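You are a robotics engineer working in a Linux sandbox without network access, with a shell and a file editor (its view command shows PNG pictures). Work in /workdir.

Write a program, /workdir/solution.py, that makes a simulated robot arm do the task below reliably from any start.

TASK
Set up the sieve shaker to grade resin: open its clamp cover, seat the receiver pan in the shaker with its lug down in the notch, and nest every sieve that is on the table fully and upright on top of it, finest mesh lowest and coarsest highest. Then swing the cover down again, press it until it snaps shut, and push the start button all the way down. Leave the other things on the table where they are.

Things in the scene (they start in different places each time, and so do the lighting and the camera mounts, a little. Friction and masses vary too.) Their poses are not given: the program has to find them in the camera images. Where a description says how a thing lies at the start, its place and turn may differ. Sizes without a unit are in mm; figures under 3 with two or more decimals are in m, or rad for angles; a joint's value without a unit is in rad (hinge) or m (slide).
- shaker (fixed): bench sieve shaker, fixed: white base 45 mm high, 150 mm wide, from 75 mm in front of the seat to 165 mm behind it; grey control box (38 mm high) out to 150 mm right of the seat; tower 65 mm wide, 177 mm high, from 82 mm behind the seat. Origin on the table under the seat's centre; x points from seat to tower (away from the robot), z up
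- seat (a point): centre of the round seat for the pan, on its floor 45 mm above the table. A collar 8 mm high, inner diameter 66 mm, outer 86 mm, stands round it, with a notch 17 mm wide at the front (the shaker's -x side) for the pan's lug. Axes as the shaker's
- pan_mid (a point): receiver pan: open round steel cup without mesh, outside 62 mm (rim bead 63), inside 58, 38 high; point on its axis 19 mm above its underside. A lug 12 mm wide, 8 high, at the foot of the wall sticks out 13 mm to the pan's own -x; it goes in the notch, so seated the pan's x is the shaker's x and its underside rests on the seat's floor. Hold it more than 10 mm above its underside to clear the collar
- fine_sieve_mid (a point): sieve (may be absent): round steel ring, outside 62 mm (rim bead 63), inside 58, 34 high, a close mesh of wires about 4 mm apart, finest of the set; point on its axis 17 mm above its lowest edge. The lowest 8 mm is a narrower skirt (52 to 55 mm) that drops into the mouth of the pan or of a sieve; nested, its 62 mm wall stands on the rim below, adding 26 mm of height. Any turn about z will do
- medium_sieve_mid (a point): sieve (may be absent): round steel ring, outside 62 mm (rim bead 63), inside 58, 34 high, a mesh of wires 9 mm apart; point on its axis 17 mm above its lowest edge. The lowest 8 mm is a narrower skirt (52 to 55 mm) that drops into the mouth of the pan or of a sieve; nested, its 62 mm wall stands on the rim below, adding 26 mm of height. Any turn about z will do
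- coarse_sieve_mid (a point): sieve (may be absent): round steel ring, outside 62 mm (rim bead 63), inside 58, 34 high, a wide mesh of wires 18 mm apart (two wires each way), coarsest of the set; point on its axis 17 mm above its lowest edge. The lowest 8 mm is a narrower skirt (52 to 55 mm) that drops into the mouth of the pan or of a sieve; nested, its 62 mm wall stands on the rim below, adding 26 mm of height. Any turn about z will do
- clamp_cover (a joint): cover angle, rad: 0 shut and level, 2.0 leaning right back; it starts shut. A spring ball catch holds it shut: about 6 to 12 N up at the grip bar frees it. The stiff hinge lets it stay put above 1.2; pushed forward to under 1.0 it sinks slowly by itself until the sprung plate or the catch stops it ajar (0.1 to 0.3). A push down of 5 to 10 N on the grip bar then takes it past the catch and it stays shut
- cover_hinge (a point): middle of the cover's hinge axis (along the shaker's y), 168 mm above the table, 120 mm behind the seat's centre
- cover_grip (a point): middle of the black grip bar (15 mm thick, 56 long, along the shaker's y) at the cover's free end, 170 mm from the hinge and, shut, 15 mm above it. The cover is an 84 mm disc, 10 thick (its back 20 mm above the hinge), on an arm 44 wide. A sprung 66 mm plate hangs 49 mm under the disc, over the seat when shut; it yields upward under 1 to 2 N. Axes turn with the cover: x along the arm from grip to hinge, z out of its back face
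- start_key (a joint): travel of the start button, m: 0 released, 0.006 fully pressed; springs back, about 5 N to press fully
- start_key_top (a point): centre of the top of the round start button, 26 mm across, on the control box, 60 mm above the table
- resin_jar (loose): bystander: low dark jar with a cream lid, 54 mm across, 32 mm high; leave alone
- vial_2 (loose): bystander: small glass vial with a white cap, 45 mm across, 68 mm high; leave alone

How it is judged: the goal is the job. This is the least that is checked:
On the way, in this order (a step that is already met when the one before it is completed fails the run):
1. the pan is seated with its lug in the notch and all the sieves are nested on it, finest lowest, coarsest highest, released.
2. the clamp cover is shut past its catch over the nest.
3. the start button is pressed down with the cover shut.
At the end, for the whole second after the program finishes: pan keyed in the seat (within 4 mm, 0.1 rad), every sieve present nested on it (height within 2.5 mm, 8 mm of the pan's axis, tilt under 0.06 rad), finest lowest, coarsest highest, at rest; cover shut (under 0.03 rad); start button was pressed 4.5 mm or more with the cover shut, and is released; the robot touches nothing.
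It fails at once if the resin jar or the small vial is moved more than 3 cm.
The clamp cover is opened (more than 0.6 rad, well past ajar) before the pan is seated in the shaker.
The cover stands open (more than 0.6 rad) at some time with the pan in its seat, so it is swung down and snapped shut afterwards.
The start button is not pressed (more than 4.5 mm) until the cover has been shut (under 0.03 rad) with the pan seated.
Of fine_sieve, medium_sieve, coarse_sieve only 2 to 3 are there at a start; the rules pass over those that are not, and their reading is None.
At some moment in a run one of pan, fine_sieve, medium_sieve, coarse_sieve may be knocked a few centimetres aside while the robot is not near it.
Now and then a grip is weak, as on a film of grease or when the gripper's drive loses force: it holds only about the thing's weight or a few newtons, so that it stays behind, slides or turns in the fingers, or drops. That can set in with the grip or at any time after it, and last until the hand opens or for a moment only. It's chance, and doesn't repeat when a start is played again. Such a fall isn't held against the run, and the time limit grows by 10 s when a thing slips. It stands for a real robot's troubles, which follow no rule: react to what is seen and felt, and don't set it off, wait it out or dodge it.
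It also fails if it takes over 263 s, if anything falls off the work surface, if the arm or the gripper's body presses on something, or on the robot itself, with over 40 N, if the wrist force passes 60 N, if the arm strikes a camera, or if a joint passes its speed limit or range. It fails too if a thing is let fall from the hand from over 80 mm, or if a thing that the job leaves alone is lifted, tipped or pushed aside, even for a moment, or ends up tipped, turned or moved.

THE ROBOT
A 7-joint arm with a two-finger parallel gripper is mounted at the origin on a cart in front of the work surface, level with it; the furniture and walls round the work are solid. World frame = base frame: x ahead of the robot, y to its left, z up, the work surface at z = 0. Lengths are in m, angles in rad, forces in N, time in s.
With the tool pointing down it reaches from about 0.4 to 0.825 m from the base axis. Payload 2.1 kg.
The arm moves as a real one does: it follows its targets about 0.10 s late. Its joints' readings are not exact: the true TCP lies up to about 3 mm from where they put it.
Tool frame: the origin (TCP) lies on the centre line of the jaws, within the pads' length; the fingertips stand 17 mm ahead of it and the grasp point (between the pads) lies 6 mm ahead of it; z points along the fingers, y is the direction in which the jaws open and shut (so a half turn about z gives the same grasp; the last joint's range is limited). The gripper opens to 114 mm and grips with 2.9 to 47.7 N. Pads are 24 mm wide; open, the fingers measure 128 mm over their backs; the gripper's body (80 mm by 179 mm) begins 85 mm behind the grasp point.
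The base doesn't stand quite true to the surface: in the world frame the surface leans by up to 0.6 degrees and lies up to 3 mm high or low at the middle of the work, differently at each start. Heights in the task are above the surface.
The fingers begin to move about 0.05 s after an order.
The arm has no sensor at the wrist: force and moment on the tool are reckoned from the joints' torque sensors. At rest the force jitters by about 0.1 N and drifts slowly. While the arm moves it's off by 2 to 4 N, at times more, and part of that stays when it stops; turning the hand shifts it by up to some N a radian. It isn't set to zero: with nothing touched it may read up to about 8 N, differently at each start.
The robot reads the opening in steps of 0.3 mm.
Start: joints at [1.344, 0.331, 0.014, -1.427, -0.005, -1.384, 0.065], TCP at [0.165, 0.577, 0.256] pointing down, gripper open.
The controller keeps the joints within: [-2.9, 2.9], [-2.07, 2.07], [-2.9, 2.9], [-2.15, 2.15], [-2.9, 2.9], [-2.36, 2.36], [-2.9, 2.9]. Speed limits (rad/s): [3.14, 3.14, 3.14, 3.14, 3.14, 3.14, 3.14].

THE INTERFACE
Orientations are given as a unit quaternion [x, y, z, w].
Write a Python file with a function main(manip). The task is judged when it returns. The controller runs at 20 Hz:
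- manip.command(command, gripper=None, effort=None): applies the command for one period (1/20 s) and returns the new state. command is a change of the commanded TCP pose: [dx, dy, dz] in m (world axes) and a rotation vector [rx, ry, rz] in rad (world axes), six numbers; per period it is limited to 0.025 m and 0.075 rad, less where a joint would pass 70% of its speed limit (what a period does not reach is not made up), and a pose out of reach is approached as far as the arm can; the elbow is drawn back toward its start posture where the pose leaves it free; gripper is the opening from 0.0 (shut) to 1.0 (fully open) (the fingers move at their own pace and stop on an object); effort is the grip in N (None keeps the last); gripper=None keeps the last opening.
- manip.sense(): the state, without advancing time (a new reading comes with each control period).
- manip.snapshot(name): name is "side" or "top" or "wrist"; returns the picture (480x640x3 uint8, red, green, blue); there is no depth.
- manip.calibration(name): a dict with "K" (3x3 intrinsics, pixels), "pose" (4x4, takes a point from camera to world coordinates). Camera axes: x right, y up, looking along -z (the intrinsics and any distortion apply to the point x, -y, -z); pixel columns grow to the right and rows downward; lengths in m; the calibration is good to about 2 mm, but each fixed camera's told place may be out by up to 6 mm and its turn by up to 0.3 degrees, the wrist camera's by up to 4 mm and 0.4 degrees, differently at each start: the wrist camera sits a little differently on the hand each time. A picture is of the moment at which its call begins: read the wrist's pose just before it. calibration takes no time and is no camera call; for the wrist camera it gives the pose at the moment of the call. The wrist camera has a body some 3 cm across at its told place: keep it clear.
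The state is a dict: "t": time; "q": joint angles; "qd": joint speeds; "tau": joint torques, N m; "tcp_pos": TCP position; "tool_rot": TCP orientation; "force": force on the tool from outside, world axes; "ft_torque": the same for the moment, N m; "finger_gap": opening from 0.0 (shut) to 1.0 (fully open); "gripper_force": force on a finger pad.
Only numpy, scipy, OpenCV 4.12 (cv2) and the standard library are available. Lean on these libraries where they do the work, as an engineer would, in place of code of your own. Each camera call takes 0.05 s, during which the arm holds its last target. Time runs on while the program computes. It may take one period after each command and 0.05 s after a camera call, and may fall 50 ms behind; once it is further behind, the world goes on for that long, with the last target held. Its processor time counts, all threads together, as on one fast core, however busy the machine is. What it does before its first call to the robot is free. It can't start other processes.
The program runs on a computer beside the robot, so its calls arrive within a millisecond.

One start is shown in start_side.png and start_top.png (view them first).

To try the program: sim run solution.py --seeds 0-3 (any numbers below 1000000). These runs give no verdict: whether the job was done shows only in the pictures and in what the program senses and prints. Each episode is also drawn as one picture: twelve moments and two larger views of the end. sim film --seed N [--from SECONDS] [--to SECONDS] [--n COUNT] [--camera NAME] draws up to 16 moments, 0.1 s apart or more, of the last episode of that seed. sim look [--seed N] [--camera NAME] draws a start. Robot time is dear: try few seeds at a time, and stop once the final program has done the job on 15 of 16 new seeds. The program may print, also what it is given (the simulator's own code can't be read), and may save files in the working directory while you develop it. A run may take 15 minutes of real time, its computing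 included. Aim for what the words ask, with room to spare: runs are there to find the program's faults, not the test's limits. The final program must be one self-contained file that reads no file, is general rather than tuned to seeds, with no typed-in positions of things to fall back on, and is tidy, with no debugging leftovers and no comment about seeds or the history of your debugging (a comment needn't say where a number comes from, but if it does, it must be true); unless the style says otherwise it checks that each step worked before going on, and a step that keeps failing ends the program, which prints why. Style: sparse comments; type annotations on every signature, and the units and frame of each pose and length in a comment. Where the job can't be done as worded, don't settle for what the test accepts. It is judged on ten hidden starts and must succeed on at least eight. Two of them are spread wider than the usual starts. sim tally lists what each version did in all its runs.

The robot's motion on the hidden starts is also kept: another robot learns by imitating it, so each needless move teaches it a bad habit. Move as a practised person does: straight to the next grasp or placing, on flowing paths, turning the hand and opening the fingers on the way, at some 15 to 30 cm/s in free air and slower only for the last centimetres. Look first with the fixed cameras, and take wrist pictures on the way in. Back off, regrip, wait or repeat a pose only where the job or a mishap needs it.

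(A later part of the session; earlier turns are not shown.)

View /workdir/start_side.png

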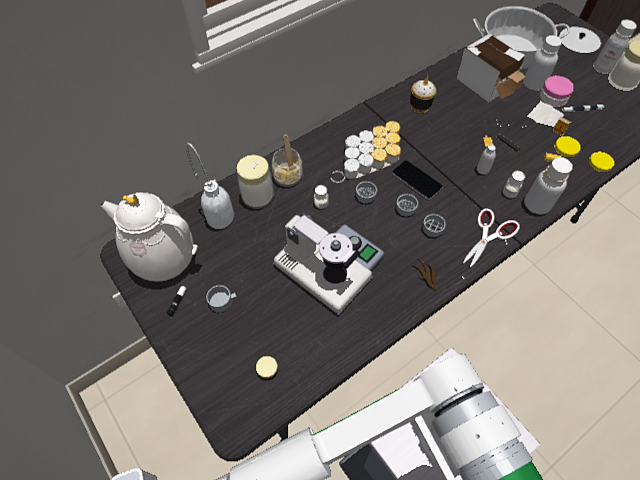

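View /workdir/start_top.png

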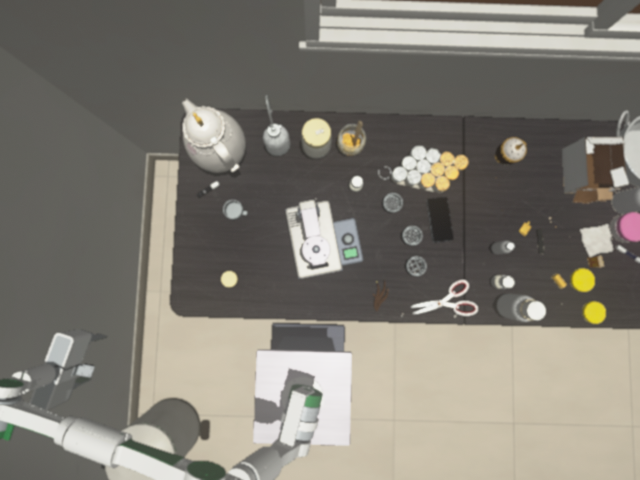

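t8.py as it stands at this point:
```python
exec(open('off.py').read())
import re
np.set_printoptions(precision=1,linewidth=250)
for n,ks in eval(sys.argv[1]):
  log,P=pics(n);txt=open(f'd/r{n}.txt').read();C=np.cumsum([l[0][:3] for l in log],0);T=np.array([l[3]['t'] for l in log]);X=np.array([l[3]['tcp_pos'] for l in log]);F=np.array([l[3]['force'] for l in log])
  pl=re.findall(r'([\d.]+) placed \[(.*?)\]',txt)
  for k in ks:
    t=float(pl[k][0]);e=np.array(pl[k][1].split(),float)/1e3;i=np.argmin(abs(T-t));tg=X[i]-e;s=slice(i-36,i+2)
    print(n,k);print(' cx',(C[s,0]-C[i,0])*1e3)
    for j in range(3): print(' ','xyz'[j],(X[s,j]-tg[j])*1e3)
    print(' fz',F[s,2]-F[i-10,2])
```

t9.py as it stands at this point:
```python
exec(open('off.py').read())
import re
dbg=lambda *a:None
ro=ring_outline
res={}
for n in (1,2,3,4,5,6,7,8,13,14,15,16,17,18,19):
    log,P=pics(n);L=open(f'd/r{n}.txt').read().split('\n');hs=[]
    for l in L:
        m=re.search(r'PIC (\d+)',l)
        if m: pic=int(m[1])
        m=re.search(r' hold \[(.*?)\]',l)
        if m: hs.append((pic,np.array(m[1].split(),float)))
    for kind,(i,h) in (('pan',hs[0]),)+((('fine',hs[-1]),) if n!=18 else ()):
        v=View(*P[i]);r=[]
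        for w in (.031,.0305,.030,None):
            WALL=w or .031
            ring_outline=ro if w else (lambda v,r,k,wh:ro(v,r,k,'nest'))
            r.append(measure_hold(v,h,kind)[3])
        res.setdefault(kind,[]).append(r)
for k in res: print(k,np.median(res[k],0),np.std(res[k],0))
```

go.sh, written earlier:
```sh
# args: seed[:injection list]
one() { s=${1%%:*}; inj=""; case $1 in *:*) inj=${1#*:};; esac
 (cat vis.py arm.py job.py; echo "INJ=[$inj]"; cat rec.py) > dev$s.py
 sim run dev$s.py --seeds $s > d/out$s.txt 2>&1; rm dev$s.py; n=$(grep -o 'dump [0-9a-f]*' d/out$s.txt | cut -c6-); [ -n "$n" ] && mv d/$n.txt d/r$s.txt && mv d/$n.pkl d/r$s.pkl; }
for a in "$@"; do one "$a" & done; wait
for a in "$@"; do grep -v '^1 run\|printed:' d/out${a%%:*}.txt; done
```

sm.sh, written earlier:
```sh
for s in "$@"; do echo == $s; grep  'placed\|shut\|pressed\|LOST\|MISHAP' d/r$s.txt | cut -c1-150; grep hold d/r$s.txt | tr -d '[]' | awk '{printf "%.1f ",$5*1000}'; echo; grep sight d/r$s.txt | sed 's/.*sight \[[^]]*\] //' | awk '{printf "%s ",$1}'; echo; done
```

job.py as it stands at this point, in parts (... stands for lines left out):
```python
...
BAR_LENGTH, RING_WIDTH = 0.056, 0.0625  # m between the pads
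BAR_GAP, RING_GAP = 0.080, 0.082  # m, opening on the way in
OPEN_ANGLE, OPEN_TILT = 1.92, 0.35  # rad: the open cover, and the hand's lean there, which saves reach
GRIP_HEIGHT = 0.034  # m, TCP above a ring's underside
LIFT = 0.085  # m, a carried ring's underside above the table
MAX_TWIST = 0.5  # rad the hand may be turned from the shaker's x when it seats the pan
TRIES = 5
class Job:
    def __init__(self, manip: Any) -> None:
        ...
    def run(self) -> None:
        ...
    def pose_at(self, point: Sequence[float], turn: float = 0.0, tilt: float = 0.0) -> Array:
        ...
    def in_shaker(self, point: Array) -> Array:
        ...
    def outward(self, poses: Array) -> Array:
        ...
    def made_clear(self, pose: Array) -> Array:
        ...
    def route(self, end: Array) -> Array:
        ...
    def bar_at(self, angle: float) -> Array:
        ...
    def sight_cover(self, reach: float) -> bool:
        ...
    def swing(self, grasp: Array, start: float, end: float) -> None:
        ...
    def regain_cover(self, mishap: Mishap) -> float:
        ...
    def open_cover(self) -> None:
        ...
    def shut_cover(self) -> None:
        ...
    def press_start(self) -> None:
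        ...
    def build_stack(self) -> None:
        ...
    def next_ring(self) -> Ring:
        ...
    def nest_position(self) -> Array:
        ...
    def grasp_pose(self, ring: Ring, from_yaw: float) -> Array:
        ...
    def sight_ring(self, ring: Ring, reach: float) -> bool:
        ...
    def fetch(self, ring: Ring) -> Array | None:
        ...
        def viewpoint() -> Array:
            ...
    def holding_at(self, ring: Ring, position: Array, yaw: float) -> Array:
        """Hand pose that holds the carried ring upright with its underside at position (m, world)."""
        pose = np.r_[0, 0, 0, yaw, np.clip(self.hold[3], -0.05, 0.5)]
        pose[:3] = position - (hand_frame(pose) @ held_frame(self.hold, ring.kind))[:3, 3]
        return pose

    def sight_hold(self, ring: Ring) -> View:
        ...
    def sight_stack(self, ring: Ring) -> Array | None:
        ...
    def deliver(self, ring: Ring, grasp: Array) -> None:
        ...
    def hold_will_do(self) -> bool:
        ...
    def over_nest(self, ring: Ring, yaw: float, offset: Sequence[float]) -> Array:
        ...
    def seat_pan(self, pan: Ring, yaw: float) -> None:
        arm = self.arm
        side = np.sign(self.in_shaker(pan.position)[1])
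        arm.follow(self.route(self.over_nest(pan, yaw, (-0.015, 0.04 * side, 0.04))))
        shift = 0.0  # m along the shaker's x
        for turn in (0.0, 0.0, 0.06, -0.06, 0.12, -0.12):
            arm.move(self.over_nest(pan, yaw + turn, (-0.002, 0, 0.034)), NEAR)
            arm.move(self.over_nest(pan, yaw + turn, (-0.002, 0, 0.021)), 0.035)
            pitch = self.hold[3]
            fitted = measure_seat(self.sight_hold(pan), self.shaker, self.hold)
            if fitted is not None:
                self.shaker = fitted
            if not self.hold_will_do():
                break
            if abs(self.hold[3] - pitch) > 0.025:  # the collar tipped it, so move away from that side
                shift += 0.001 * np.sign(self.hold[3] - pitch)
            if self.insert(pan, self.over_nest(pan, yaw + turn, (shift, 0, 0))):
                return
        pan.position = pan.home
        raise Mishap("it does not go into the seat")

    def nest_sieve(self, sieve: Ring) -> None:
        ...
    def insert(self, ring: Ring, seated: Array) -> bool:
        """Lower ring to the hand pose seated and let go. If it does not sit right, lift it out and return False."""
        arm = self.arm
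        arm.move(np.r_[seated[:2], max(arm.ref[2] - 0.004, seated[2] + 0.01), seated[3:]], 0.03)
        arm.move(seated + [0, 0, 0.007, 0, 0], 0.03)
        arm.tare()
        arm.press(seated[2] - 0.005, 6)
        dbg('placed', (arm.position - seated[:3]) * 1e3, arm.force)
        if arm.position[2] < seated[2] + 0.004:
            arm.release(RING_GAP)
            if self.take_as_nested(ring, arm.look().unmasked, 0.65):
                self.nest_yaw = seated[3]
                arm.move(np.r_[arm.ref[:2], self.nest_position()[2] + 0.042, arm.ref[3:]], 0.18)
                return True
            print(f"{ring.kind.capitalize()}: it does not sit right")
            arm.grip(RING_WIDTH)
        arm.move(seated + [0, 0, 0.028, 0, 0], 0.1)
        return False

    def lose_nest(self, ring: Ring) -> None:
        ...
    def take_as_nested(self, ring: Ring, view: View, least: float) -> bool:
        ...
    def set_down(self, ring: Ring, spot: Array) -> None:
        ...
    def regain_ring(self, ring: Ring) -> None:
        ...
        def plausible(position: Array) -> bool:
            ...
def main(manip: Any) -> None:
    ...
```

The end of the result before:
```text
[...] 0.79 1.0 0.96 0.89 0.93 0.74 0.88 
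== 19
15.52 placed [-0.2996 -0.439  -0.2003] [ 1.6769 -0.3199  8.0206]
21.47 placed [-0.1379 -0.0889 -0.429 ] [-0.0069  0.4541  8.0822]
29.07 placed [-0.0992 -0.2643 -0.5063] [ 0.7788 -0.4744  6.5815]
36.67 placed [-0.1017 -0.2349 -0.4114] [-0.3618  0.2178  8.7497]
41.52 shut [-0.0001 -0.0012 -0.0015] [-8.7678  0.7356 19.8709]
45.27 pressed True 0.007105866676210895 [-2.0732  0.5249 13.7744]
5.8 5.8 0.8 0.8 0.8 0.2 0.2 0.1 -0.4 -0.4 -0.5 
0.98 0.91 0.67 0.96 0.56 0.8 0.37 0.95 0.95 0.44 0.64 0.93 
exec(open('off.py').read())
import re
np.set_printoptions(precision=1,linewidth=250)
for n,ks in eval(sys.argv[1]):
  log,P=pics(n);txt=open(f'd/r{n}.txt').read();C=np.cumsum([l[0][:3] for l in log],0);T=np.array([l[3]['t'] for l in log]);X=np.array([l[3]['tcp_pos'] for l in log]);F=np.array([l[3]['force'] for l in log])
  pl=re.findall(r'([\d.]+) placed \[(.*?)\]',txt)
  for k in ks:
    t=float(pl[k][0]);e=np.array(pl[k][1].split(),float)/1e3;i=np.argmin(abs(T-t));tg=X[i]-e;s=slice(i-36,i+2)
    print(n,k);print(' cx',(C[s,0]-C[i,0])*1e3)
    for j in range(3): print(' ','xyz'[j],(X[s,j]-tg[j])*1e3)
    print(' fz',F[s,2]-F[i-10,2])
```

```bash
cd /workdir && python3 t8.py "[(12,[0,2]),(18,[0]),(15,[0])]"; grep -v ' sw ' d/r12.txt | awk '$1>11 && $1<17.5' | cut -c1-160;  grep -v ' sw ' d/r18.txt | awk '$1>10 && $1<17' | cut -c1-160
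```

```text
12 0
 cx [-17.4 -19.1 -20.5 -21.4 -21.6 -21.2 -20.  -18.2 -15.8 -13.1 -10.3  -8.1  -6.3  -4.9  -4.   -3.6  -3.6  -3.6  -3.6  -3.4  -3.1  -2.7  -2.2  -1.6  -1.   -0.6  -0.2  -0.    0.    0.   -0.   -0.    0.    0.    0.    0.    0.    0. ]
  x [-12.5 -15.  -16.9 -18.5 -19.7 -20.6 -21.3 -22.4 -21.7 -19.3 -16.4 -13.5 -10.6  -7.5  -5.   -4.5  -4.1  -3.8  -3.7  -3.   -2.6  -2.2  -2.   -2.   -2.7  -3.5  -3.1  -1.7  -0.2   0.6  -0.   -0.3  -0.2   0.1   0.2   0.4   0.4   0.4]
  y [-109.3  -99.7  -90.   -80.4  -70.9  -61.5  -52.7  -44.1  -35.7  -28.8  -23.3  -18.   -12.8   -7.9   -3.6   -0.3    1.4    1.4    1.    -0.1   -0.8   -1.5   -2.4   -3.4   -3.8   -3.4   -2.6   -1.6   -0.5    0.2    0.6    1.1    1.7    2.6    2.8
    2.5    2.3    2.3]
  z [42.9 42.9 42.8 42.7 42.5 42.6 42.2 41.5 40.9 40.2 39.2 38.  36.7 35.3 34.  32.4 30.8 29.1 27.5 25.4 24.5 23.2 21.7 20.  18.4 17.1 15.9 14.8 13.6 12.5 11.2 10.   8.9  7.8  7.2  6.3  6.   5.8]
 fz [ 0.2 -1.7 -1.5 -0.5 -2.3 -0.1  1.2  0.  -1.  -2.  -1.7  0.8 -0.2  1.7 -0.1  0.3  0.1  1.2  0.7 -0.3  0.  -0.   0.9  0.4  0.4 -1.3  0.  -0.6 -0.9 -0.2  0.6  1.5  0.1  0.3  3.3  5.5 10.8 11.7]
12 2
 cx [  8.4  -0.8  -7.9 -12.7 -15.3 -15.6 -13.8 -12.  -10.2  -8.4  -6.5  -4.7  -3.2  -2.   -1.   -0.4  -0.1  -0.1  -0.1  -0.   -0.    0.    0.    0.1   0.1   0.1   0.1   0.1   0.1   0.    0.    0.    0.    0.    0.    0.    0.    0. ]
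  x [ 27.3  15.8   5.3  -3.2 -12.3 -13.4 -15.9 -16.3 -14.7 -12.9 -11.   -9.1  -7.4  -5.6  -4.1  -2.5  -1.   -0.7  -0.6  -0.8  -1.4  -1.4  -1.3  -0.9  -0.6  -0.1   0.5   1.    1.1   1.    0.8   0.6   0.4   0.4   0.8   1.8   2.3   2.4]
  y [102.   95.   87.9  80.9  68.3  64.2  60.3  56.   49.4  42.8  36.3  29.8  23.1  16.4  10.    4.3   0.3   0.4   1.    2.4   3.7   3.4   2.    0.6  -0.3  -0.1   0.   -0.1  -0.5  -0.9  -1.1  -1.1  -1.   -0.9  -0.8  -0.5  -0.2  -0.1]
  z [24.5 25.5 26.4 27.2 28.  28.1 27.6 27.1 26.7 26.1 25.6 25.2 24.8 24.4 23.6 22.9 21.  20.  18.5 16.8 15.  13.3 11.6 10.2  9.   8.1  7.5  6.7  5.7  4.5  3.3  2.2  1.1  0.  -0.4 -0.5 -0.6 -0.6]
 fz [-0.6 -0.3 -1.6 -1.8 -1.  -1.  -1.6 -1.4 -0.8 -1.9  0.4  0.1 -0.1 -0.5 -0.7 -0.5  1.   0.5 -0.3 -0.3  0.3  0.8  1.5  0.2  0.4  0.7  0.   0.1 -0.1 -0.3 -0.9 -0.8 -1.3  1.   4.9  6.  10.1 11.3]
18 0
 cx [-27.2 -25.8 -24.  -22.  -19.6 -16.9 -13.9 -10.9  -8.5  -6.5  -5.   -4.   -3.5  -3.5  -3.5  -3.5  -3.3  -3.1  -2.6  -2.   -1.4  -0.8  -0.3   0.    0.2   0.2   0.2   0.2   0.2   0.2   0.2   0.2   0.1   0.1   0.1   0.    0.    0. ]
  x [-31.4 -30.5 -29.3 -27.7 -25.8 -23.7 -21.2 -18.2 -14.9 -11.5  -7.9  -5.8  -4.8  -4.1  -3.7  -3.6  -3.   -2.7  -2.6  -2.6  -2.8  -3.   -2.8  -2.2  -1.2  -0.1   0.1   0.2   0.6   1.2   1.5   1.8   2.    1.8   1.4   1.1   0.6  -0.2]
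  y [-75.8 -66.9 -58.1 -49.9 -42.2 -35.2 -28.9 -23.1 -17.3 -11.5  -6.   -2.5  -0.4   0.8   1.    0.8   0.5   0.5   0.5   0.4   0.2  -0.   -0.3  -0.4  -0.3  -0.2  -0.4  -0.6  -0.6  -0.5  -0.5  -0.4  -0.2   0.    0.    0.1   0.1  -0. ]
  z [41.5 41.6 41.6 41.5 41.3 40.8 40.2 39.2 38.  36.8 35.5 34.3 32.7 31.1 29.5 28.  25.9 25.1 23.8 22.1 20.3 18.7 17.4 16.3 15.2 14.  12.8 11.6 10.5  9.4  8.4  7.4  6.5  5.4  4.8  4.4  3.8  2.7]
 fz [-3.4 -1.7 -1.8 -1.8 -1.5 -1.5 -1.9 -4.5 -3.3 -2.  -1.8 -0.4 -0.4  0.3  0.8  1.3  0.9  0.3 -0.1  0.1 -1.2 -0.3 -0.3  0.2  1.5  0.4  0.  -0.2 -1.  -1.  -0.7 -0.9 -0.4  0.1  3.   5.6  7.   5.6]
15 0
 cx [-27.2 -23.5 -19.9 -16.7 -13.8 -11.1  -8.5  -6.2  -4.5  -3.1  -2.2  -1.8  -1.8  -1.8  -1.8  -1.7  -1.5  -1.2  -0.9  -0.7  -0.3  -0.1  -0.   -0.   -0.   -0.   -0.   -0.   -0.   -0.   -0.   -0.   -0.   -0.   -0.   -0.    0.    0. ]
  x [-34.3 -30.1 -26.  -22.3 -19.1 -16.1 -13.3 -10.7  -8.2  -6.1  -4.6  -3.7  -2.8  -2.4  -1.9  -0.4   0.3   0.3  -0.1  -0.4  -0.6  -0.4  -0.2   0.1   0.3   0.1  -0.1  -0.1  -0.2  -0.2  -0.3  -0.3  -0.3  -0.3  -0.3  -0.2  -0.2  -0.3]
  y [-75.4 -63.8 -53.3 -44.  -36.  -29.1 -23.3 -18.3 -13.6  -9.5  -6.2  -3.9  -2.4  -1.5  -0.8  -0.2  -0.3  -0.5  -0.7  -0.8  -0.9  -0.9  -0.9  -0.8  -0.7  -0.7  -0.7  -0.7  -0.7  -0.7  -0.7  -0.7  -0.7  -0.7  -0.7  -0.7  -0.7  -0.7]
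  z [41.5 41.4 41.  40.5 39.8 39.  38.  37.  36.  34.9 33.7 32.4 30.9 29.5 28.3 26.7 26.1 24.6 22.8 21.  19.3 17.6 16.1 14.6 13.  11.5 10.   8.7  7.4  6.1  5.   3.9  2.9  1.9  1.   0.  -0.1 -0.1]
 fz [-0.5 -1.3 -2.8 -3.2 -2.6 -1.9 -1.4 -1.8 -1.1 -1.5 -2.8 -0.8 -1.3  1.  -0.8  0.6  0.6  0.  -0.5  0.2 -0.  -0.6 -1.8 -1.2 -2.6 -1.8  0.  -0.3 -0.2  0.3  0.2  0.3 -0.2 -1.3 -1.8  1.7  4.6  6.8]
14.21 PIC 8 wrist
14.21 hold [-0.0005 -0.0006  0.0061  0.0123] 0.98 1
14.21    seatarc 50 [ 0.4782  0.1525  0.0034 -0.1525] 0.98
14.21    seatarc 52 [ 0.4782  0.1525  0.0034 -0.1525] 1.0
15.11 placed [0.3941 2.2852 5.9619] [-1.3418 -0.8042 11.2461]
15.86 PIC 9 wrist
15.86 hold [-0.0006 -0.0005  0.006   0.0066] 0.97 1
15.86    seatarc 51 [ 0.4783  0.1524  0.0034 -0.1525] 1.0
15.86    seatarc 51 [ 0.4783  0.1524  0.0034 -0.1525] 1.0
16.96 placed [-0.5107 -0.0765  0.389 ] [-0.1422  0.9374  6.9611]
17.16 PIC 10 wrist
17.16    rim [-0.6844  0.269   0.2305] 0.009 0.98
17.41 grasp fine [0.6439 0.2731 0.034  0.9673 0.    ] 1.61 0.027 0.05
17.41 push 0.06942940591399394
10.46 PIC 7 wrist
10.46 hold [ 0.     -0.0017  0.005   0.0158] 1.0 1
13.06 PIC 8 wrist
13.06 hold [-0.0002 -0.0016  0.0049  0.0085] 0.99 1
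13.06    seatarc 49 [ 0.545   0.1241  0.0067 -0.203 ] 1.0
13.06    seatarc 53 [ 0.545   0.124   0.0067 -0.203 ] 0.9622641509433962
14.11 placed [0.6289 0.0914 3.7793] [ 1.2033 -1.31    6.462 ]
14.31 PIC 9 wrist
14.31    rim [-1.6927 -0.1529  2.1642] 0.091 0.93
15.31 PIC 10 wrist
15.31 hold [-0.0004 -0.0016  0.0049 -0.084 ] 0.99 1
15.31    seatarc 40 [ 0.545   0.124   0.0067 -0.203 ] 1.0
15.31    seatarc 40 [ 0.545   0.1239  0.0067 -0.203 ] 1.0
16.51 placed [ 1.0603 -0.1447 -0.5398] [-0.3937 -1.1075  7.4211]
16.71 PIC 11 wrist
16.71    rim [-0.4179  0.3428 -0.2456] 0.013 0.95
16.96 grasp fine [0.4189 0.27   0.034  0.0063 0.    ] 0.07 0.054 0.253
```

```bash
cd /workdir && cat > t9.py <<'E'
exec(open('off.py').read())
import re
np.set_printoptions(precision=1,linewidth=250,suppress=True)
for n,t0,t1 in eval(sys.argv[1]):
  log,P=pics(n);T=np.array([l[3]['t'] for l in log]);C=np.cumsum([l[0] for l in log],0);Q=np.array([l[3]['q'] for l in log]);X=np.array([l[3]['tcp_pos'] for l in log])
  i=np.argmin(abs(T-t1));print(n,Q[i])
  for k in np.where((T>t0)&(T<t1))[0]: print('%.2f'%T[k],(C[k]-C[i])*1e3,(X[k]-X[i])*1e3,(Q[k]-Q[i])*1e3)
E
python3 t9.py "[(12,13.5,15.1),(18,12.5,14.1)]"
```

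```text
12 [ 0.2  0.3  0.2 -1.9 -0.1 -0.9  0.3]
13.51 [-21.2 -43.4  37.2  -1.7  -5.6 -64.4] [-21.  -63.8  36.6] [-217.3 -130.6  112.9  -67.4    3.8  -61.    49.5]
13.56 [-20.  -36.3  36.7  -1.6  -5.8 -32.4] [-21.7 -55.   36.2] [-201.4 -129.4  116.3  -67.2    2.7  -58.7   17.8]
13.61 [-18.2 -29.8  36.1  -1.6  -5.9 -11.1] [-22.8 -46.4  35.6] [-188.5 -125.7  122.3  -64.8    1.3  -60.7   -5.7]
13.66 [-15.8 -23.9  35.4  -1.5  -6.   -0.4] [-22.1 -38.   34.9] [-175.8 -120.1  126.9  -59.9   -0.4  -60.2  -20.2]
13.71 [-13.1 -18.5  34.5  -1.5  -6.   -0.4] [-19.7 -31.1  34.3] [-163.4 -112.3  127.6  -52.5   -3.1  -58.8  -25.3]
13.76 [-10.3 -13.2  33.7  -1.4  -6.   -0.3] [-16.8 -25.6  33.3] [-151.7 -103.   126.   -44.    -6.4  -57.8  -22.7]
13.81 [-8.1 -8.7 32.7 -1.4 -6.  -0.3] [-13.9 -20.3  32.1] [-140.   -92.9  123.6  -35.2   -9.2  -57.1  -14.9]
13.86 [-6.3 -5.1 31.5 -1.4 -6.  -0.3] [-10.9 -15.1  30.7] [-128.9  -83.2  121.   -26.8  -11.7  -55.3   -6.2]
13.91 [-4.9 -2.4 30.3 -1.3 -6.  -0.3] [ -7.9 -10.2  29.3] [-118.4  -74.4  118.1  -19.7  -13.7  -51.1    1.7]
13.96 [-4.  -0.6 28.9 -1.3 -6.  -0.3] [-5.4 -5.9 28. ] [-109.2  -66.8  115.5  -13.7  -15.6  -47.7    8.3]
14.01 [-3.6  0.3 27.4 -1.2 -6.  -0.4] [-4.9 -2.5 26.4] [-100.2  -60.5  112.2   -9.8  -15.9  -47.2   13.1]
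14.06 [-3.6  0.2 25.8 -1.1 -5.9 -0.4] [-4.5 -0.9 24.8] [-92.5 -55.5 107.   -7.7 -16.1 -45.5  16.2]
14.11 [-3.6  0.2 24.2 -1.1 -5.9 -0.5] [-4.2 -0.9 23.1] [-86.1 -51.6 100.3  -7.2 -16.5 -42.9  16.8]
14.16 [-3.6  0.2 22.6 -0.9 -5.9 -0.5] [-4.1 -1.3 21.6] [-80.3 -48.5  93.2  -7.2 -16.5 -40.7  16.8]
14.26 [-3.4  0.2 21.1 -0.9 -5.7 -0.6] [-3.4 -2.4 19.5] [-72.5 -44.2  82.1  -7.2 -16.1 -35.9  16. ]
14.31 [-3.1  0.1 19.6 -0.8 -5.2 -0.5] [-3.  -3.  18.6] [-69.9 -42.5  77.4  -7.2 -15.5 -33.4  15.1]
14.36 [-2.7  0.1 18.3 -0.7 -4.3 -0.4] [-2.6 -3.8 17.3] [-66.4 -39.9  71.5  -7.2 -14.7 -30.8  13.9]
14.41 [-2.2  0.1 17.1 -0.8 -3.2 -0.3] [-2.4 -4.7 15.7] [-62.1 -36.7  64.7  -7.2 -13.8 -28.2  12.5]
14.46 [-1.6  0.  15.9 -0.8 -2.1 -0.2] [-2.4 -5.7 14. ] [-57.4 -33.3  57.4  -7.1 -12.9 -26.5  10.9]
14.51 [-1.   0.  14.8 -0.9 -1.  -0.1] [-3.1 -6.1 12.4] [-53.  -29.5  52.2  -6.3 -12.1 -27.8   9.2]
14.56 [-0.6  0.1 13.6 -0.8 -0.3  0.1] [-3.9 -5.6 11.1] [-48.1 -25.8  48.   -4.8 -10.7 -29.9   7.4]
14.61 [-0.2  0.1 12.3 -0.7  0.1  0.2] [-3.5 -4.9  9.9] [-43.4 -22.3  43.7  -3.3  -9.6 -28.3   5.8]
14.66 [-0.   0.1 11.  -0.6  0.2  0.3] [-2.1 -3.9  8.8] [-38.8 -19.1  39.2  -1.9  -8.9 -23.7   4.2]
14.71 [ 0.   0.2  9.6 -0.5  0.1  0.3] [-0.6 -2.8  7.7] [-34.2 -16.2  34.6  -1.1  -8.  -17.1   2.9]
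14.76 [ 0.   0.2  8.1 -0.4  0.1  0.3] [ 0.2 -2.1  6.5] [-29.6 -13.5  30.3  -0.7  -7.4 -13.    1.8]
14.81 [-0.   0.2  6.8 -0.3  0.1  0.3] [-0.4 -1.7  5.2] [-25.  -11.1  26.1  -0.8  -6.2 -12.1   0.8]
14.86 [-0.   0.2  5.5 -0.3  0.1  0.3] [-0.7 -1.2  4.1] [-20.6  -8.8  22.1  -0.8  -5.3 -10.6  -0.2]
14.91 [ 0.   0.1  4.2 -0.2  0.1  0.3] [-0.6 -0.6  3. ] [-16.3  -6.5  18.4  -0.8  -4.5  -7.9  -1.1]
14.96 [ 0.   0.1  3.1 -0.1  0.   0.2] [-0.3  0.3  1.9] [-12.1  -4.4  14.9  -0.8  -3.6  -4.6  -2.1]
15.01 [ 0.   0.1  2.  -0.1  0.   0.1] [-0.2  0.5  1.2] [-7.4 -2.8 10.3 -0.6 -3.5 -2.8 -2.4]
15.06 [0. 0. 1. 0. 0. 0.] [-0.   0.2  0.4] [-3.9 -1.   5.1 -0.4 -1.7 -0.9  0.9]
18 [ 0.2  0.4  0.1 -1.8 -0.1 -1.   0.4]
12.51 [-16.9 -23.   38.6  -2.   -9.2   0.2] [-24.3 -35.3  37.1] [-133.4 -113.1   94.1  -60.8  -14.3  -50.1   -8.6]
12.56 [-13.9 -17.8  37.7  -1.9  -9.2   0.2] [-21.8 -29.   36.4] [-123.8 -105.7   96.   -52.9  -16.6  -51.1  -14.1]
12.61 [-10.9 -12.5  36.9  -1.9  -9.2   0.3] [-18.8 -23.2  35.4] [-113.9  -97.1   96.3  -44.2  -18.7  -51.3  -12.3]
12.66 [-8.5 -8.2 35.9 -1.9 -9.1  0.3] [-15.5 -17.4  34.3] [-104.4  -88.    96.2  -34.9  -20.7  -51.2   -5.5]
12.71 [-6.5 -4.7 34.7 -1.9 -9.1  0.2] [-12.2 -11.6  33. ] [-94.8 -79.1  95.8 -26.1 -22.1 -49.6   2.1]
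12.76 [-5.  -2.1 33.5 -1.8 -9.1  0.2] [-8.6 -6.1 31.7] [-85.7 -71.1  94.4 -18.7 -22.8 -45.1   9. ]
12.81 [-4.  -0.3 32.1 -1.8 -9.1  0.2] [-6.4 -2.6 30.5] [-77.9 -64.3  92.  -12.5 -23.8 -44.3  14.6]
12.86 [-3.5  0.5 30.6 -1.8 -9.   0.1] [-5.4 -0.5 28.9] [-71.2 -58.6  88.4  -8.6 -24.2 -44.1  18.4]
12.91 [-3.5  0.5 29.  -1.7 -8.9  0. ] [-4.8  0.7 27.3] [-65.6 -54.1  84.2  -6.5 -24.2 -42.6  20.6]
12.96 [-3.5  0.5 27.4 -1.7 -8.8 -0.1] [-4.4  0.9 25.7] [-61.  -50.8  79.6  -6.  -24.2 -40.1  21.2]
13.01 [-3.5  0.5 25.7 -1.6 -8.7 -0.2] [-4.2  0.7 24.2] [-57.1 -48.1  74.7  -6.  -23.6 -37.8  21.2]
13.11 [-3.3  0.4 24.2 -1.5 -8.3 -0.2] [-3.6  0.4 22.1] [-51.8 -44.3  67.3  -6.  -21.7 -33.2  20.9]
13.16 [-3.1  0.4 22.8 -1.4 -7.6 -0.2] [-3.3  0.4 21.3] [-49.5 -42.8  64.3  -6.  -20.9 -31.1  20.1]
13.21 [-2.6  0.3 21.4 -1.2 -6.5 -0.2] [-3.2  0.4 20. ] [-46.7 -40.4  60.8  -6.  -19.7 -29.1  18.9]
13.26 [-2.   0.2 20.2 -1.1 -5.2 -0.2] [-3.3  0.3 18.4] [-44.  -37.5  57.1  -6.  -18.4 -27.3  17.5]
13.31 [-1.4  0.1 19.  -1.  -3.9 -0.2] [-3.4  0.1 16.5] [-41.3 -34.2  53.3  -6.  -17.1 -25.9  15.8]
13.36 [-0.8  0.  17.9 -0.9 -2.7 -0.2] [-3.6 -0.1 14.9] [-38.8 -30.7  49.7  -5.1 -15.7 -26.   14.1]
13.41 [-0.3 -0.  16.7 -0.8 -1.7 -0.2] [-3.4 -0.4 13.6] [-36.4 -27.2  46.1  -3.3 -14.4 -26.6  12.3]
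13.46 [ 0.  -0.1 15.4 -0.7 -1.1 -0.2] [-2.8 -0.5 12.5] [-34.1 -23.9  42.5  -1.5 -13.1 -25.8  10.6]
13.51 [ 0.2 -0.1 14.1 -0.6 -0.9 -0.2] [-1.9 -0.4 11.4] [-31.8 -20.9  39.   -0.1 -11.9 -23.3   9.1]
13.56 [ 0.2 -0.1 12.7 -0.5 -0.8 -0.2] [-0.7 -0.3 10.2] [-29.5 -18.2  35.5   0.7 -10.7 -19.2   7.8]
13.61 [ 0.2 -0.1 11.2 -0.4 -0.8 -0.2] [-0.5 -0.5  9. ] [-27.  -15.9  32.1   0.8  -9.6 -17.3   6.7]
13.66 [ 0.2 -0.1  9.9 -0.4 -0.7 -0.2] [-0.5 -0.7  7.8] [-24.5 -13.7  28.6   0.8  -8.5 -15.6   5.7]
13.71 [ 0.2 -0.   8.6 -0.3 -0.7 -0.2] [ 0.  -0.7  6.7] [-22.  -11.7  25.1   0.9  -7.5 -12.6   4.7]
13.76 [ 0.2 -0.   7.4 -0.3 -0.6 -0.2] [ 0.6 -0.6  5.6] [-19.5  -9.8  21.8   0.9  -6.5  -9.3   3.8]
13.81 [ 0.2 -0.   6.2 -0.2 -0.5 -0.2] [ 0.9 -0.6  4.6] [-17.   -8.   18.5   0.9  -5.4  -6.8   2.9]
13.86 [ 0.2 -0.   5.1 -0.2 -0.5 -0.1] [ 1.1 -0.5  3.7] [-14.4  -6.2  15.2   0.9  -4.4  -4.5   1.9]
13.91 [ 0.1 -0.   4.1 -0.2 -0.4 -0.1] [ 1.4 -0.3  2.7] [-11.5  -4.5  12.    0.8  -3.4  -2.2   1. ]
13.96 [ 0.1  0.   3.1 -0.1 -0.2 -0.1] [ 1.2 -0.1  1.7] [-8.6 -2.9  9.1  0.3 -2.4 -0.2  0.3]
14.01 [ 0.1  0.   2.1 -0.1 -0.1 -0. ] [ 0.8 -0.   1. ] [-5.7 -1.9  6.1  0.1 -1.7 -0.1 -0.3]
14.06 [ 0.   0.   1.  -0.1 -0.1 -0. ] [ 0.4 -0.   0.6] [-2.8 -1.   3.   0.2 -0.9 -0.1 -0.1]
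```

```bash
cd /workdir && python3 - <<'E'
s=open('job.py').read()
s=s.replace('''        pose = np.r_[0, 0, 0, yaw, np.clip(self.hold[3], -0.05, 0.5)]
''','''        tilt, now = np.clip(self.hold[3], -0.05, 0.5), self.arm.ref[4]
        pose = np.r_[0, 0, 0, yaw, now if abs(tilt - now) < 0.025 else tilt]  # the wrist sticks on tiny turns
''')
s=s.replace('''(-0.015, 0.04 * side, 0.04))))''','''(-0.015, 0.04 * side, 0.044))))''')
s=s.replace('''            arm.move(self.over_nest(pan, yaw + turn, (-0.002, 0, 0.034)), NEAR)
            arm.move(self.over_nest(pan, yaw + turn, (-0.002, 0, 0.021)), 0.035)''','''            arm.move(self.over_nest(pan, yaw + turn, (0, 0, 0.039)), NEAR)
            arm.move(self.over_nest(pan, yaw + turn, (0, 0, 0.026)), 0.04)''')
s=s.replace("arm.move(seated + [0, 0, 0.028, 0, 0], 0.1)","arm.move(seated + [0, 0, 0.03, 0, 0], 0.1)")
open('job.py','w').write(s)
E
sh go.sh 12 18 20 21; sh sm.sh 12 18 20 21;  python3 t8.py "[(12,[0]),(18,[0]),(20,[0]),(21,[0])]" | tr -d '\n' | sed 's/\]/]\n/g'; grep -h seatarc d/r{12,18,20,21}.txt
```

```text
seed 12: ran (49.01 s, 0.51 s of it while the program computed)
  peaks (forces smoothed over 0.04 s; joint_speed as a share of its limit): {'wrist_N': 21.6, 'joint_speed': 0.46}
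    dump 0f3767 t 47.7083
seed 12 drawn, picture: /workdir/pics/film_52_12.png
seed 18: ran (38.87 s, 0.37 s of it while the program computed)
  peaks (forces smoothed over 0.04 s; joint_speed as a share of its limit): {'wrist_N': 20.61, 'joint_speed': 0.35}
    dump fe8907 t 37.5167
seed 18 drawn, picture: /workdir/pics/film_55_18.png
seed 20: ran (38.43 s, 0.47 s of it while the program computed)
  peaks (forces smoothed over 0.04 s; joint_speed as a share of its limit): {'wrist_N': 25.53, 'joint_speed': 0.37}
    dump ea03c5 t 37.125
seed 20 drawn, picture: /workdir/pics/film_54_20.png
seed 21: ran (45.13 s, 0.68 s of it while the program computed)
  peaks (forces smoothed over 0.04 s; joint_speed as a share of its limit): {'wrist_N': 21.05, 'joint_speed': 0.35}
    dump ee41f6 t 43.6417
seed 21 drawn, picture: /workdir/pics/film_53_21.png
== 12
15.56 placed [-0.9179  0.0371  0.532 ] [0.0284 2.859  8.7999]
22.61 placed [ 1.5518  0.1026 -0.3999] [-2.6834 -2.5639  7.7836]
29.66 placed [-0.0618 -0.0946 -0.2753] [-0.9498  0.6488  8.2807]
38.31 placed [-0.4203  1.5744 -0.0753] [-1.012   1.3901  6.1072]
43.21 shut [ 0.0004  0.0006 -0.0009] [-2.7489 -1.6082 20.0194]
43.46 LOST [ 0.0049 -0.0042  0.0026 -0.0025 -0.012  -0.002 ]
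46.96 pressed True 0.008071882946488765 [-1.2653  1.1121 15.0147]
6.1 6.2 -0.6 -0.6 -0.7 0.1 0.1 0.1 0.2 0.5 0.4 
0.97 0.34 0.3 0.98 1.0 0.42 1.0 1.0 1.0 1.0 0.29 0.97 
== 18
14.42 placed [-0.5882  0.1063 -0.5048] [1.4792 0.182  9.3741]
20.12 placed [-0.1152  0.1081 -0.3157] [0.5495 0.5947 7.2993]
27.87 placed [ 0.3531 -0.0738 -4.6658] [ 1.1952 -1.6234  4.1581]
32.92 shut [ 0.001   0.0017 -0.    ] [-4.1225  0.9536 19.808 ]
36.72 pressed True 0.00973028205368405 [-1.3627 -0.162  11.0713]
5.0 5.0 0.0 -0.1 -0.1 -0.7 -0.8 -1.3 
0.76 1.0 0.97 0.88 0.94 0.77 0.87 
== 20
13.57 placed [-0.2239 -0.0781 -0.2   ] [-1.997   2.9002  7.5155]
19.52 placed [-0.1146  0.0416 -0.387 ] [-0.6657  0.8312  9.1749]
27.68 placed [ 0.309   0.1263 -4.6008] [0.7548 0.7426 2.2747]
32.73 shut [-0.0008  0.0011  0.0011] [-2.5517 -0.0397 21.198 ]
36.38 pressed True 0.007093770446998188 [ 1.2671  0.6984 11.1047]
3.8 3.8 -0.6 -0.5 -0.5 0.4 -0.1 -0.1 
0.97 0.97 0.98 1.0 1.0 0.97 
== 21
6.14 LOST [-0.0033  0.0072 -0.0022  0.0043  0.0061  0.0133]
14.79 placed [ 0.11    0.0357 -0.0529] [-2.7715  1.0597 10.1455]
22.74 placed [ 0.2676 -0.0993 -0.4476] [-1.3469  0.5442  7.916 ]
27.99 placed [-0.0432  0.0345 -0.4338] [-3.1655 -0.2293  8.318 ]
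34.44 placed [ 0.0979 -0.2273 -0.2453] [ 1.1404 -0.1428  9.4449]
39.24 shut [0.0006 0.0011 0.0016] [-2.565  -1.9246 18.5773]
42.89 pressed True 0.00686240375903277 [-3.5283  1.12   15.6845]
6.7 6.7 -0.3 -0.3 -0.3 -0.7 -0.6 -0.5 -0.6 -2.3 -2.3 
1.0 1.0 0.98 0.98 0.94 0.98 0.27 0.92 0.98 0.93 
12 0 cx [-18.6 -17.1 -14.7 -11.7  -8.7  -6.2  -4.2  -2.7  -1.8  -1.3  -1.2  -1.2  -1.1  -1.   -0.8  -0.6  -0.5  -0.3  -0.2  -0.2  -0.2  -0.2  -0.2  -0.2  -0.2  -0.2  -0.2  -0.2  -0.1  -0.1  -0.1  -0.1  -0.1  -0.   -0.   -0.    0.    0. ]
  x [-16.8 -17.8 -18.7 -18.7 -15.9 -12.   -7.5  -5.2  -3.8  -2.9  -2.3  -1.9  -1.2  -0.6  -0.    0.6   1.4   1.5   1.2   0.8   0.5   0.2  -0.1  -0.3  -0.5  -0.7  -0.8  -0.9  -1.   -1.1  -1.   -0.7  -0.7  -0.8  -0.7  -0.8  -0.9  -1. ]
  y [-51.2 -43.  -35.2 -28.3 -23.  -17.5 -12.1  -7.7  -4.1  -1.    1.3   1.6   0.5  -0.4  -1.4  -2.4  -3.2  -2.7  -1.7  -0.9  -0.4   0.    0.4   0.6   0.8   1.1   1.3   1.7   2.1   2.2   1.9   1.4   1.    0.2   0.   -0.    0.    0.1]
  z [46.2 45.9 45.2 44.5 43.5 42.5 41.4 40.2 38.7 37.  35.3 33.5 30.9 30.  28.7 27.4 25.9 24.5 22.9 21.3 19.7 18.2 16.6 15.2 13.7 12.3 10.9  9.5  8.2  6.9  5.8  5.2  3.7  2.5  1.5  0.7  0.5  0.4]
 fz [-3.  -2.6 -0.  -1.1  0.9 -1.2 -0.9 -0.8  0.2 -0.8 -1.1 -1.4 -0.6  0.3 -0.1 -0.1 -2.  -0.3 -1.  -1.2 -0.9  0.2  1.  -0.4 -0.1  0.3  0.  -1.2 -2.  -1.1  1.3 -0.1 -1.5 -0.7 -0.4  4.1  9.  11.8]
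18 0 cx [-19.1 -16.1 -12.9  -9.6  -6.9  -4.8  -3.1  -2.   -1.5  -1.5  -1.5  -1.4  -1.2  -0.9  -0.7  -0.5  -0.2  -0.1  -0.   -0.   -0.1  -0.1  -0.1  -0.1  -0.1  -0.1  -0.1  -0.1  -0.1  -0.   -0.   -0.   -0.   -0.   -0.   -0.    0.    0. ]
  x [-23.9 -21.6 -18.9 -15.8 -12.5  -9.4  -7.   -5.   -3.8  -2.8  -2.2  -1.4  -0.9  -0.4   0.1   0.5   0.8   0.8   0.7   0.6   0.4   0.2   0.   -0.1  -0.1  -0.2  -0.3  -0.3  -0.3  -0.3  -0.3  -0.3  -0.3  -0.3  -0.3  -0.5  -0.6  -0.6]
  y [-41.7 -34.7 -28.4 -22.6 -17.1 -11.5  -6.5  -3.1  -1.1   0.2   0.5   0.2   0.2   0.2   0.3   0.4   0.4   0.4   0.3   0.2   0.2   0.1   0.1   0.1   0.1   0.1   0.1   0.1   0.1   0.1   0.1   0.1   0.1   0.1   0.1   0.1   0.1   0.1]
  z [45.2 44.9 44.4 43.5 42.5 41.4 40.2 38.8 37.2 35.5 33.8 31.3 30.4 29.2 27.8 26.3 24.8 23.2 21.5 19.8 18.1 16.5 14.9 13.3 11.7 10.2  8.8  7.5  6.2  5.1  4.   3.   2.   1.   0.  -0.4 -0.5 -0.6]
 fz [-1.5 -3.4 -3.3 -1.4 -1.2 -0.5 -0.5 -0.2  1.3  0.6  0.  -0.3 -0.5 -0.6 -0.6 -0.1 -0.2  0.8  1.5  0.4  0.4  0.2 -0.6 -0.3 -0.4 -0.9  0.  -1.2 -0.7 -0.3 -0.3  0.2  0.2  0.8  0.3  5.   9.3 11.3]
20 0 cx [-11.6 -10.   -8.   -6.   -4.3  -2.9  -1.9  -1.2  -0.8  -0.8  -0.8  -0.8  -0.7  -0.6  -0.4  -0.3  -0.2  -0.1  -0.   -0.   -0.1  -0.1  -0.1  -0.1  -0.1  -0.1  -0.   -0.   -0.   -0.   -0.   -0.   -0.   -0.   -0.   -0.    0.    0. ]
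  x [-12.3 -11.5 -10.6 -10.2 -10.1  -9.3  -7.5  -4.8  -1.6  -1.3  -0.8   0.6   0.8   1.5   1.2   0.8   0.6   0.5   0.3   0.3   0.2   0.1  -0.   -0.1  -0.1  -0.2  -0.2  -0.2  -0.3  -0.3  -0.3  -0.3  -0.3  -0.2  -0.2  -0.2  -0.2  -0.2]
  y [-44.5 -36.  -28.7 -22.4 -17.1 -12.2  -7.9  -4.3  -1.6   0.2   1.4   1.8   1.5   1.1   0.5  -0.2  -1.   -1.7  -1.5  -1.2  -1.   -0.7  -0.5  -0.4  -0.2  -0.2  -0.1  -0.1  -0.1  -0.   -0.1  -0.1  -0.1  -0.1  -0.1  -0.1  -0.1  -0. ]
  z [44.7 44.3 44.4 43.3 41.8 40.8 39.7 38.5 37.2 35.7 34.1 31.9 31.1 29.8 28.  26.1 24.3 22.7 21.2 19.7 18.3 16.8 15.4 14.  12.6 11.3  9.9  8.6  7.4  6.2  5.1  4.1  3.   2.   1.1  0.1 -0.2 -0.3]
 fz [-1.8 -3.5  0.  -2.  -1.2 -1.4 -2.3 -0.3 -0.9 -1.1 -1.6 -0.4 -0.  -0.5 -1.8 -1.7 -1.8 -0.8  0.1  0.2 -0.6 -0.4 -1.5 -0.9 -1.7 -1.5  0.  -0.1 -1.  -0.9 -0.4 -0.6 -0.8  0.6  0.9  0.4  6.4  9.9]
21 0 cx [-18.5 -16.8 -14.2 -10.9  -7.7  -5.   -2.8  -1.2  -0.1   0.4   0.4   0.4   0.4   0.3   0.3   0.2   0.1  -0.   -0.1  -0.1  -0.1  -0.1  -0.1  -0.1  -0.1  -0.1  -0.1  -0.1  -0.1  -0.1  -0.1  -0.   -0.   -0.   -0.   -0.    0.   -0. ]
  x [-19.7 -19.8 -20.  -18.5 -15.2 -11.7  -8.4  -4.8  -1.4  -0.5   0.2   0.5   0.6   0.7   0.7   0.7   0.8   0.9   0.8   0.4   0.1  -0.2  -0.3  -0.4  -0.4  -0.4  -0.4  -0.5  -0.5  -0.4  -0.4  -0.4  -0.4  -0.4  -0.4  -0.2   0.1   0.1]
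  y [-49.6 -40.9 -34.  -27.5 -21.6 -16.  -10.3  -5.5  -1.9   0.1   1.3   1.6   1.    0.7   0.7   0.6   0.6   0.6   0.5   0.3   0.2   0.1   0.1   0.1   0.1   0.1   0.1   0.1   0.1   0.1   0.1   0.1   0.1   0.1   0.1   0.1   0.    0.1]
  z [46.2 46.  45.2 44.3 43.5 42.5 41.4 40.1 38.8 37.2 35.4 33.6 31.  30.1 28.9 27.6 26.3 24.6 22.9 21.2 19.5 17.8 16.2 14.6 13.  11.5 10.   8.6  7.2  6.   4.9  3.8  2.8  1.8  0.8  0.1 -0.1 -0.1]
 fz [-0.2 -2.3 -0.8 -1.4 -1.4 -1.7 -0.7 -0.8 -1.  -0.1 -0.1 -0.7  1.5  1.3  0.  -0.9  0.7 -0.2  0.5  0.3  0.9  0.2  0.9  1.6  1.9  1.2  0.  -0.1  0.7 -0.5 -0.4  0.   1.   1.   0.4  4.  11.3 15.2]
14.31    seatarc 49 [ 0.4782  0.1523  0.0033 -0.1536] 1.0
14.31    seatarc 52 [ 0.4782  0.1523  0.0033 -0.1536] 1.0
13.12    seatarc 49 [ 0.545   0.1238  0.0068 -0.2032] 1.0
13.12    seatarc 51 [ 0.545   0.1239  0.0068 -0.2032] 1.0
12.28    seatarc 47 [0.5172 0.0145 0.0031 0.0227] 1.0
12.28    seatarc 50 [0.5172 0.0145 0.0031 0.0227] 1.0
13.54    seatarc 46 [ 0.4815  0.1094  0.0033 -0.2   ] 1.0
13.54    seatarc 46 [ 0.4815  0.1094  0.0033 -0.2   ] 1.0
```

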